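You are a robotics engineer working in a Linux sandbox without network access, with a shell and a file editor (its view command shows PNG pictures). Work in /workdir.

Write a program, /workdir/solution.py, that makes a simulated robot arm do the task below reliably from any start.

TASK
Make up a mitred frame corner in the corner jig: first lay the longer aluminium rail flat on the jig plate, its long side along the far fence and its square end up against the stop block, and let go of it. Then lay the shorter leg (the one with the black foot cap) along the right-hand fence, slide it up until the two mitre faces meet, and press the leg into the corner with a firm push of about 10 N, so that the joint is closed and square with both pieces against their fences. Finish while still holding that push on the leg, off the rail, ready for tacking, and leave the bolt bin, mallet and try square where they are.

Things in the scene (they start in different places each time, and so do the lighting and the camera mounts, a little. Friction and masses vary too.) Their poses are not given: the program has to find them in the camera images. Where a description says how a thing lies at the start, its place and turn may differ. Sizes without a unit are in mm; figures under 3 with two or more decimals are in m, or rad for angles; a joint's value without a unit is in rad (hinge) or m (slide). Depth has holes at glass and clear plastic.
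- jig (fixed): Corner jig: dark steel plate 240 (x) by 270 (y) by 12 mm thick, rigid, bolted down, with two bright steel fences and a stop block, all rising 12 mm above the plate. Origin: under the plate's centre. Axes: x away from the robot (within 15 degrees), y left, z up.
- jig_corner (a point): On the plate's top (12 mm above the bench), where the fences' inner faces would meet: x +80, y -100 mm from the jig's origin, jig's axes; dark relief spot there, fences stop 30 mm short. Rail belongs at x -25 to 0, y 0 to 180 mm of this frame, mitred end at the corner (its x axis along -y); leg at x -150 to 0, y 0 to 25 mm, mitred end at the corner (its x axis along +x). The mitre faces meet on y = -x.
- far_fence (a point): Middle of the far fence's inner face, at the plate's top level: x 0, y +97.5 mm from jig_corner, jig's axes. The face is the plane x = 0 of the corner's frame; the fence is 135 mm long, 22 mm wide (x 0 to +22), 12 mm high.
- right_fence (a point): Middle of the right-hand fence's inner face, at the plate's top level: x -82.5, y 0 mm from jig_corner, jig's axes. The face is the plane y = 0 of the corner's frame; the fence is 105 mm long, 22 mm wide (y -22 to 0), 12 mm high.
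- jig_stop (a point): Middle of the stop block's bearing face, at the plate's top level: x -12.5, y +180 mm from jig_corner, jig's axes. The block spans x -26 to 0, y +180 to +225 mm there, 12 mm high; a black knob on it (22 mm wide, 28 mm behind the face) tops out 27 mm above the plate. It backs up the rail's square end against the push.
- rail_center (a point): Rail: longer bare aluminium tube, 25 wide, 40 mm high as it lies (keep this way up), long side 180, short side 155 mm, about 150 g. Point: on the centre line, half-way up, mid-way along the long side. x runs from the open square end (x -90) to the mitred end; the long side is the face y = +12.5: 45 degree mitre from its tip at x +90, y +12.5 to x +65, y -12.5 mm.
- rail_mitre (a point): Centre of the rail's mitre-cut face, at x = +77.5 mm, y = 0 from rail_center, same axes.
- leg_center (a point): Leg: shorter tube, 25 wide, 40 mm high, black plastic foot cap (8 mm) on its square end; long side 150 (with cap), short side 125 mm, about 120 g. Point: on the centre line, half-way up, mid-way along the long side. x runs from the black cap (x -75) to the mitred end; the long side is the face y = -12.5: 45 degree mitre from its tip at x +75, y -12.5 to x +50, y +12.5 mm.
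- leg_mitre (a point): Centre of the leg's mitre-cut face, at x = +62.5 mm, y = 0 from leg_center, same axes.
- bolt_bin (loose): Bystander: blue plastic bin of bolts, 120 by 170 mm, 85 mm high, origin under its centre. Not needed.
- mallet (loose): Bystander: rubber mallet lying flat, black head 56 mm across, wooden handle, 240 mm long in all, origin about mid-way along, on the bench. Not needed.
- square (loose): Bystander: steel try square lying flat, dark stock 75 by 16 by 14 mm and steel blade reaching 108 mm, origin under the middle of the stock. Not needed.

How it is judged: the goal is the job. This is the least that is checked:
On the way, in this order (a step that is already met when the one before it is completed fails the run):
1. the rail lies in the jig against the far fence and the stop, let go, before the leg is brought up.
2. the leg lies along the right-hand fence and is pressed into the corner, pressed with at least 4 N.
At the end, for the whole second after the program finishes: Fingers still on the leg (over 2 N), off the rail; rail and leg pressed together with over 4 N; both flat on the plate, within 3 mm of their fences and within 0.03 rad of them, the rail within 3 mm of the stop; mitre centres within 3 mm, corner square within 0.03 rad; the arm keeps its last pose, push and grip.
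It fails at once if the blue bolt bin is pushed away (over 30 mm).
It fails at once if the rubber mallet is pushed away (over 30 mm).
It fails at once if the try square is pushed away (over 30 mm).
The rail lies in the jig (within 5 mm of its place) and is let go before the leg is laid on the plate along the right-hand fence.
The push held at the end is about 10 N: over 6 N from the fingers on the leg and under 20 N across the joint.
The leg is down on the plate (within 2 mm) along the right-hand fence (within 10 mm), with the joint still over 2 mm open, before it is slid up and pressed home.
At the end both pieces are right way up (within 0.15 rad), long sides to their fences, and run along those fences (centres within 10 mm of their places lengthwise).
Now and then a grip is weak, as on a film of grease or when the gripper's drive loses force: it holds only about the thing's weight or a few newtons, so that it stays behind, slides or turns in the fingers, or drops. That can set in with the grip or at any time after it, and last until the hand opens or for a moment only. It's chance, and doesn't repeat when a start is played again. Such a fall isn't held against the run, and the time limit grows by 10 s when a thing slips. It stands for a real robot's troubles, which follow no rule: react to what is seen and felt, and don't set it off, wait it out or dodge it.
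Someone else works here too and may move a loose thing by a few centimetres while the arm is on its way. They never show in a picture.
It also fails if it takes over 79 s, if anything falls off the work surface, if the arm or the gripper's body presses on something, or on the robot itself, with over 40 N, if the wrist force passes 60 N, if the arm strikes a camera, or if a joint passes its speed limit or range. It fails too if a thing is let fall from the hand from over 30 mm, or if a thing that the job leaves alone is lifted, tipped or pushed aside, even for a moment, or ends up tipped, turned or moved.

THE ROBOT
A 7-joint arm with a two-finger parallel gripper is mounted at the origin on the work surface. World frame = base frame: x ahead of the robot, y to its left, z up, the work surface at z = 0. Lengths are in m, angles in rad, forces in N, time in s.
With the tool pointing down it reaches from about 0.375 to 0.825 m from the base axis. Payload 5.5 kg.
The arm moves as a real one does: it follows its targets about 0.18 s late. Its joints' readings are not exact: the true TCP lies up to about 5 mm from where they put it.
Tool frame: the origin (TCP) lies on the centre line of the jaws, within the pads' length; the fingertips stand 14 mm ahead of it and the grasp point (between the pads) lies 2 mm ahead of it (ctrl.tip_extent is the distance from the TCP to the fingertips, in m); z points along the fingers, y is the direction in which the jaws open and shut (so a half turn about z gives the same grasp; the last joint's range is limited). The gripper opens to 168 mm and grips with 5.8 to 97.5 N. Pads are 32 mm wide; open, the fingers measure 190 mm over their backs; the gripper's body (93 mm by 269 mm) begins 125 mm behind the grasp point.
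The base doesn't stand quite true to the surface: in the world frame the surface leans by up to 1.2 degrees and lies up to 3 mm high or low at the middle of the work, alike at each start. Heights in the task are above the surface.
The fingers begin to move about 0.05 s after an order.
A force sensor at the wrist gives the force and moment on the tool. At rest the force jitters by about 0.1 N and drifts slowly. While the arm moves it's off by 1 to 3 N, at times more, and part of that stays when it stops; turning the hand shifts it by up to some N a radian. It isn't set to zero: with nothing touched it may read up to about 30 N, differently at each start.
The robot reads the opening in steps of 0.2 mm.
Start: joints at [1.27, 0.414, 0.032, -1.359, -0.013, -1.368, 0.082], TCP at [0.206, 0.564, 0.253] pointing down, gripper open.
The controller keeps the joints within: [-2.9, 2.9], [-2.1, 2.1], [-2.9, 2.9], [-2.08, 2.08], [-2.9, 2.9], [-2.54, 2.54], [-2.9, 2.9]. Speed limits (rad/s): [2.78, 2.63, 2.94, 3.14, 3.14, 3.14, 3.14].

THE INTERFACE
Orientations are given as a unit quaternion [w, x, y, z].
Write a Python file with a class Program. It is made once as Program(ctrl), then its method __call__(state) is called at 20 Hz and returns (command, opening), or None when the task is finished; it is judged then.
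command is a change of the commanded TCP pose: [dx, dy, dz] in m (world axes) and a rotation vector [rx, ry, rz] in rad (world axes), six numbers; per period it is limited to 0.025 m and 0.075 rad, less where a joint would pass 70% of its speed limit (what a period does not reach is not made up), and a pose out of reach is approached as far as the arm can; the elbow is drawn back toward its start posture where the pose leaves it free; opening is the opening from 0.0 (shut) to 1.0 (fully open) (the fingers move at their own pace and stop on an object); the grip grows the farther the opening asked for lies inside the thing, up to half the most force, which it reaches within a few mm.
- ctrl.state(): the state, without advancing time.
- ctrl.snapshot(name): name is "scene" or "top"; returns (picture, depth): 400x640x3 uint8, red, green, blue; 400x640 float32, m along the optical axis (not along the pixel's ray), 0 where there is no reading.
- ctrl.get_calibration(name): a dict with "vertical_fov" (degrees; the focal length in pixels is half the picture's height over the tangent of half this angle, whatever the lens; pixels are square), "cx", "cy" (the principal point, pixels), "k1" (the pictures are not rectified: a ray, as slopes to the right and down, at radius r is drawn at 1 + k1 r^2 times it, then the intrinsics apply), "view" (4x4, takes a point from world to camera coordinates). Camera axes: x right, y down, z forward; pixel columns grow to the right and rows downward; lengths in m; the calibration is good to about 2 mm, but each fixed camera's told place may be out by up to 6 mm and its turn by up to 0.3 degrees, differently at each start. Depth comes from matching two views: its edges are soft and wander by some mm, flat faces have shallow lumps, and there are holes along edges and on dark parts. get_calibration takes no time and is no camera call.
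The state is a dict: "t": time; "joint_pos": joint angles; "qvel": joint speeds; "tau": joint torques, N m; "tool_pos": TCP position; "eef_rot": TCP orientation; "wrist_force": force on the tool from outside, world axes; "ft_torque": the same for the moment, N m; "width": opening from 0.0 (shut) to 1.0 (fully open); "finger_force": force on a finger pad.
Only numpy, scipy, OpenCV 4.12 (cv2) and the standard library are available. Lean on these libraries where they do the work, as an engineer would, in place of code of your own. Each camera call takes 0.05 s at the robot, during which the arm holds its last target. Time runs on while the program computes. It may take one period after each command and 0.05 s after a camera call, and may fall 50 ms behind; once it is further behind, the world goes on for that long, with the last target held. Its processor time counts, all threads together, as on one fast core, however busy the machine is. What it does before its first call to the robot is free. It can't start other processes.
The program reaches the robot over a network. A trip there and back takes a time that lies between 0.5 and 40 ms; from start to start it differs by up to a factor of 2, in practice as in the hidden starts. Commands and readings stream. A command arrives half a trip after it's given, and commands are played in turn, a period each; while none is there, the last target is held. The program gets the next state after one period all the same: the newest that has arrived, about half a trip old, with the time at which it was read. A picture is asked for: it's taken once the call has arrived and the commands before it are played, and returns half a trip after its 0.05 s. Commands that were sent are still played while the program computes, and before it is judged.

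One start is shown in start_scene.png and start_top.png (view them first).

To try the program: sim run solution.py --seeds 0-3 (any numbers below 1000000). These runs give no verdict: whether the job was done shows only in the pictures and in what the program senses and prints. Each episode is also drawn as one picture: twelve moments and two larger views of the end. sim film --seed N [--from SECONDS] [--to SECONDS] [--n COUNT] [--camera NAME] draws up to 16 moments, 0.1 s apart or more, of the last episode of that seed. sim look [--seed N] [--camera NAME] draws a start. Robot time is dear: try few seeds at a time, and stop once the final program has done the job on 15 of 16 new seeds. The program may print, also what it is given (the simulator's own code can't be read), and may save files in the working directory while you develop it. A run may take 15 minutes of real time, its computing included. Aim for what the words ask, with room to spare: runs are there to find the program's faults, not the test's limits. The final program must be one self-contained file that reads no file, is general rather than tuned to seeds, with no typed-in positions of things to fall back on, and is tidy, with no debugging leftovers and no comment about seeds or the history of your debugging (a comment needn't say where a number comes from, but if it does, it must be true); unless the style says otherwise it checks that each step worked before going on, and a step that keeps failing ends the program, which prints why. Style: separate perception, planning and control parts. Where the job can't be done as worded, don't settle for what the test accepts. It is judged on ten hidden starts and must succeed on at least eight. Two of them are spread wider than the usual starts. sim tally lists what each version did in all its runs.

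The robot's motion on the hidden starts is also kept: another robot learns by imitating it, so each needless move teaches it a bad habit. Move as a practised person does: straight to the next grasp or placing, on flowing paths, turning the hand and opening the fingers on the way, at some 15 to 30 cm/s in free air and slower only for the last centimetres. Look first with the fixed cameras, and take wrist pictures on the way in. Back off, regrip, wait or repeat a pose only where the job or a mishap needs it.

View /workdir/start_scene.png

View /workdir/start_top.png

```bash
cd /workdir; ls -la; sim --help; sim run --help; sim look --help; sim film --help; nproc; python3 -c "import numpy, scipy, cv2; print(numpy.__version__, scipy.__version__, cv2.__version__)"
```

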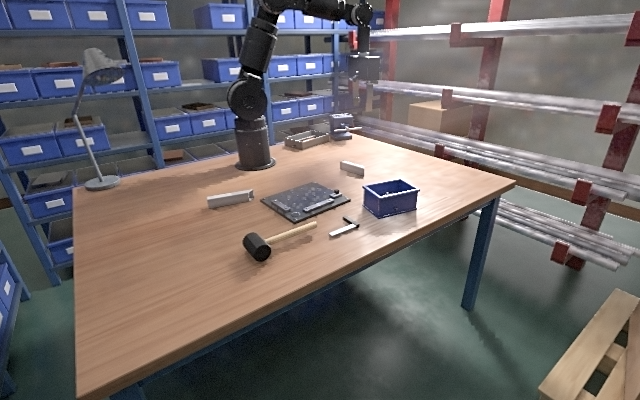

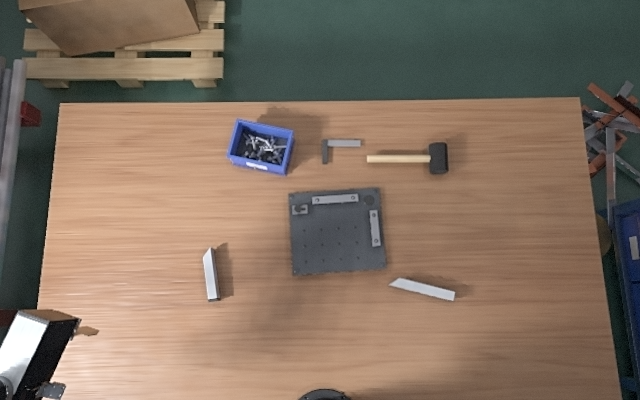

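```text
total 704
drwxr-xr-x  3 agent agent   4096 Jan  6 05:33 .
drwxr-xr-x 23 root  root    4096 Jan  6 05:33 ..
drwxr-xr-x  2 agent agent   4096 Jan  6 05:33 pics
-rw-r--r--  1 agent agent 387518 Jan  1  1970 start_scene.png
-rw-r--r--  1 agent agent 317472 Jan  1  1970 start_top.png
usage: sim [-h] {run,look,film,tally} ...

positional arguments:
  {run,look,film,tally}

options:
  -h, --help            show this help message and exit
usage: sim run [-h] [--seeds SEEDS] [--film] program

positional arguments:
  program

options:
  -h, --help     show this help message and exit
  --seeds SEEDS
  --film
usage: sim look [-h] [--seed SEED] [--camera CAMERA]

options:
  -h, --help       show this help message and exit
  --seed SEED
  --camera CAMERA
usage: sim film [-h] [--seed SEED] [--from START] [--to STOP] [--n N]
                [--camera CAMERA]

options:
  -h, --help       show this help message and exit
  --seed SEED
  --from START
  --to STOP
  --n N
  --camera CAMERA
4
2.3.5 1.16.1 4.12.0
```

```bash
cd /workdir; mkdir -p data; cat > probe.py <<'E'
import numpy as np, pickle, time, os
class Program:
    def __init__(s, ctrl):
        s.c=ctrl
    def __call__(s, st):
        d={'state':st}
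        for n in ('top','scene'):
            d[n]=[s.c.snapshot(n) for _ in range(3)]
            d[n+'_cal']=s.c.get_calibration(n)
        print(st, s.c.tip_extent, d['top_cal'], d['scene_cal'], [a for a in dir(s.c) if a[0]!='_'])
        k=len(os.listdir('/workdir/data'))
        pickle.dump(d,open('/workdir/data/cap%03d.pkl'%k,'wb'))
        return None
E
time sim run probe.py --seeds 0-1; ls data pics; sim tally
```

```text
seed 0: ran (1.77 s)
  peaks (forces smoothed over 0.04 s; joint_speed as a share of its limit): {'wrist_N': 0.08, 'joint_speed': 0.0}
  printed:
    {'t': 0.0, 'joint_pos': array([ 1.26949786,  0.41455073,  0.03216266, -1.35974931, -0.0131245 ,
           -1.36842087,  0.08151245]), 'qvel': array([-0.00161205, -0.00066382, -0.00131897, -0.00041214,  0.00062248,
            0.0027726 ,  0.00019199]), 'tau': array([-5.37056362e-01, -8.82043094e+01, -3.62072300e+00,  3.54812609e+01,
           -1.75298317e+00,  5.11990893e-02,  3.83253564e-02]), 'tool_pos': array([0.20604122, 0.56325186, 0.25201183]), 'eef_rot': array([ 2.55566144e-04,  8.19626312e-01,  5.72898328e-01, -3.85792108e-04]), 'wrist_force': array([  5.76504981,  11.15693926, -18.6927535 ]), 'ft_torque': array([ 0.2770547 , -0.34810203, -0.12469339]), 'finger_force': 0.0, 'width': 1.0003339694656488} 0.014 {'vertical_fov': 45.81458495072369, 'cx': 323.8862219679562, 'cy': 197.95393045174478, 'k1': 0.04622811514094955, 'view': array([[-0.02221827, -0.99967467,  0.01252625,  0.00353676],
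           [-0.97862143,  0.01918448, -0.20477319,  0.61108044],
           [ 0.20446626, -0.01680817, -0.9787293 ,  1.28622389],
           [ 0.        ,  0.        ,  0.        ,  1.        ]])} {'vertical_fov': 64.24810091923521, 'cx': 320.7431835835501, 'cy': 197.54086451530154, 'k1': -0.008159411691549434, 'view': array([[ 0.60345775,  0.79729341, -0.01272668, -0.36843269],
           [ 0.347722  , -0.27748068, -0.89559694, -0.17201783],
           [-0.71758495,  0.53602957, -0.44468432,  1.66469373],
           [ 0.        ,  0.        ,  0.        ,  1.        ]])} ['Unreachable', 'get_calibration', 'snapshot', 'state', 'tip_extent']
seed 1: ran (1.71 s)
  peaks (forces smoothed over 0.04 s; joint_speed as a share of its limit): {'wrist_N': 0.08, 'joint_speed': 0.0}
  printed:
    {'t': 0.0, 'joint_pos': array([ 1.26950587,  0.41455806,  0.0321515 , -1.35975728, -0.01312224,
           -1.3683997 ,  0.08149663]), 'qvel': array([-1.37407983e-03, -5.94538685e-05,  1.78583446e-03,  9.95689595e-04,
            8.26758472e-04,  1.53734024e-03,  6.58217230e-04]), 'tau': array([-5.31467346e-01, -8.81627218e+01, -3.60073033e+00,  3.55307663e+01,
           -1.71593748e+00,  6.71716365e-02,  3.76742066e-02]), 'tool_pos': array([0.2060427 , 0.56325482, 0.25200466]), 'eef_rot': array([ 2.54515086e-04,  8.19622518e-01,  5.72903759e-01, -3.82943557e-04]), 'wrist_force': array([  1.68259177, -10.58168267,  -4.81870738]), 'ft_torque': array([-0.11584921,  0.02879836, -0.12411657]), 'finger_force': 0.0, 'width': 1.0003339694656488} 0.014 {'vertical_fov': 45.81458495072369, 'cx': 323.8862219679562, 'cy': 197.95393045174478, 'k1': 0.04622811514094955, 'view': array([[-0.03658828, -0.99931673,  0.00523215,  0.0285703 ],
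           [-0.97684545,  0.03466016, -0.21111996,  0.60617635],
           [ 0.21079436, -0.01283551, -0.97744616,  1.30662865],
           [ 0.        ,  0.        ,  0.        ,  1.        ]])} {'vertical_fov': 64.24810091923521, 'cx': 320.7431835835501, 'cy': 197.54086451530154, 'k1': -0.008159411691549434, 'view': array([[ 0.61662081,  0.78722741, -0.00719521, -0.38211657],
           [ 0.32491243, -0.26280157, -0.90849725, -0.16252844],
           [-0.71708485,  0.5578605 , -0.41782889,  1.66059551],
           [ 0.        ,  0.        ,  0.        ,  1.        ]])} ['Unreachable', 'get_calibration', 'snapshot', 'state', 'tip_extent']
2 run
data:
cap000.pkl
cap001.pkl

pics:
version 1, probe.py: 2 runs, on seeds 0-1; peak wrist force 0 N, highest fall 0 mm, largest shift of a thing to be left alone 0 mm
The program as it stands hasn't run.

real	0m2.889s
user	0m0.023s
sys	0m0.000s
```

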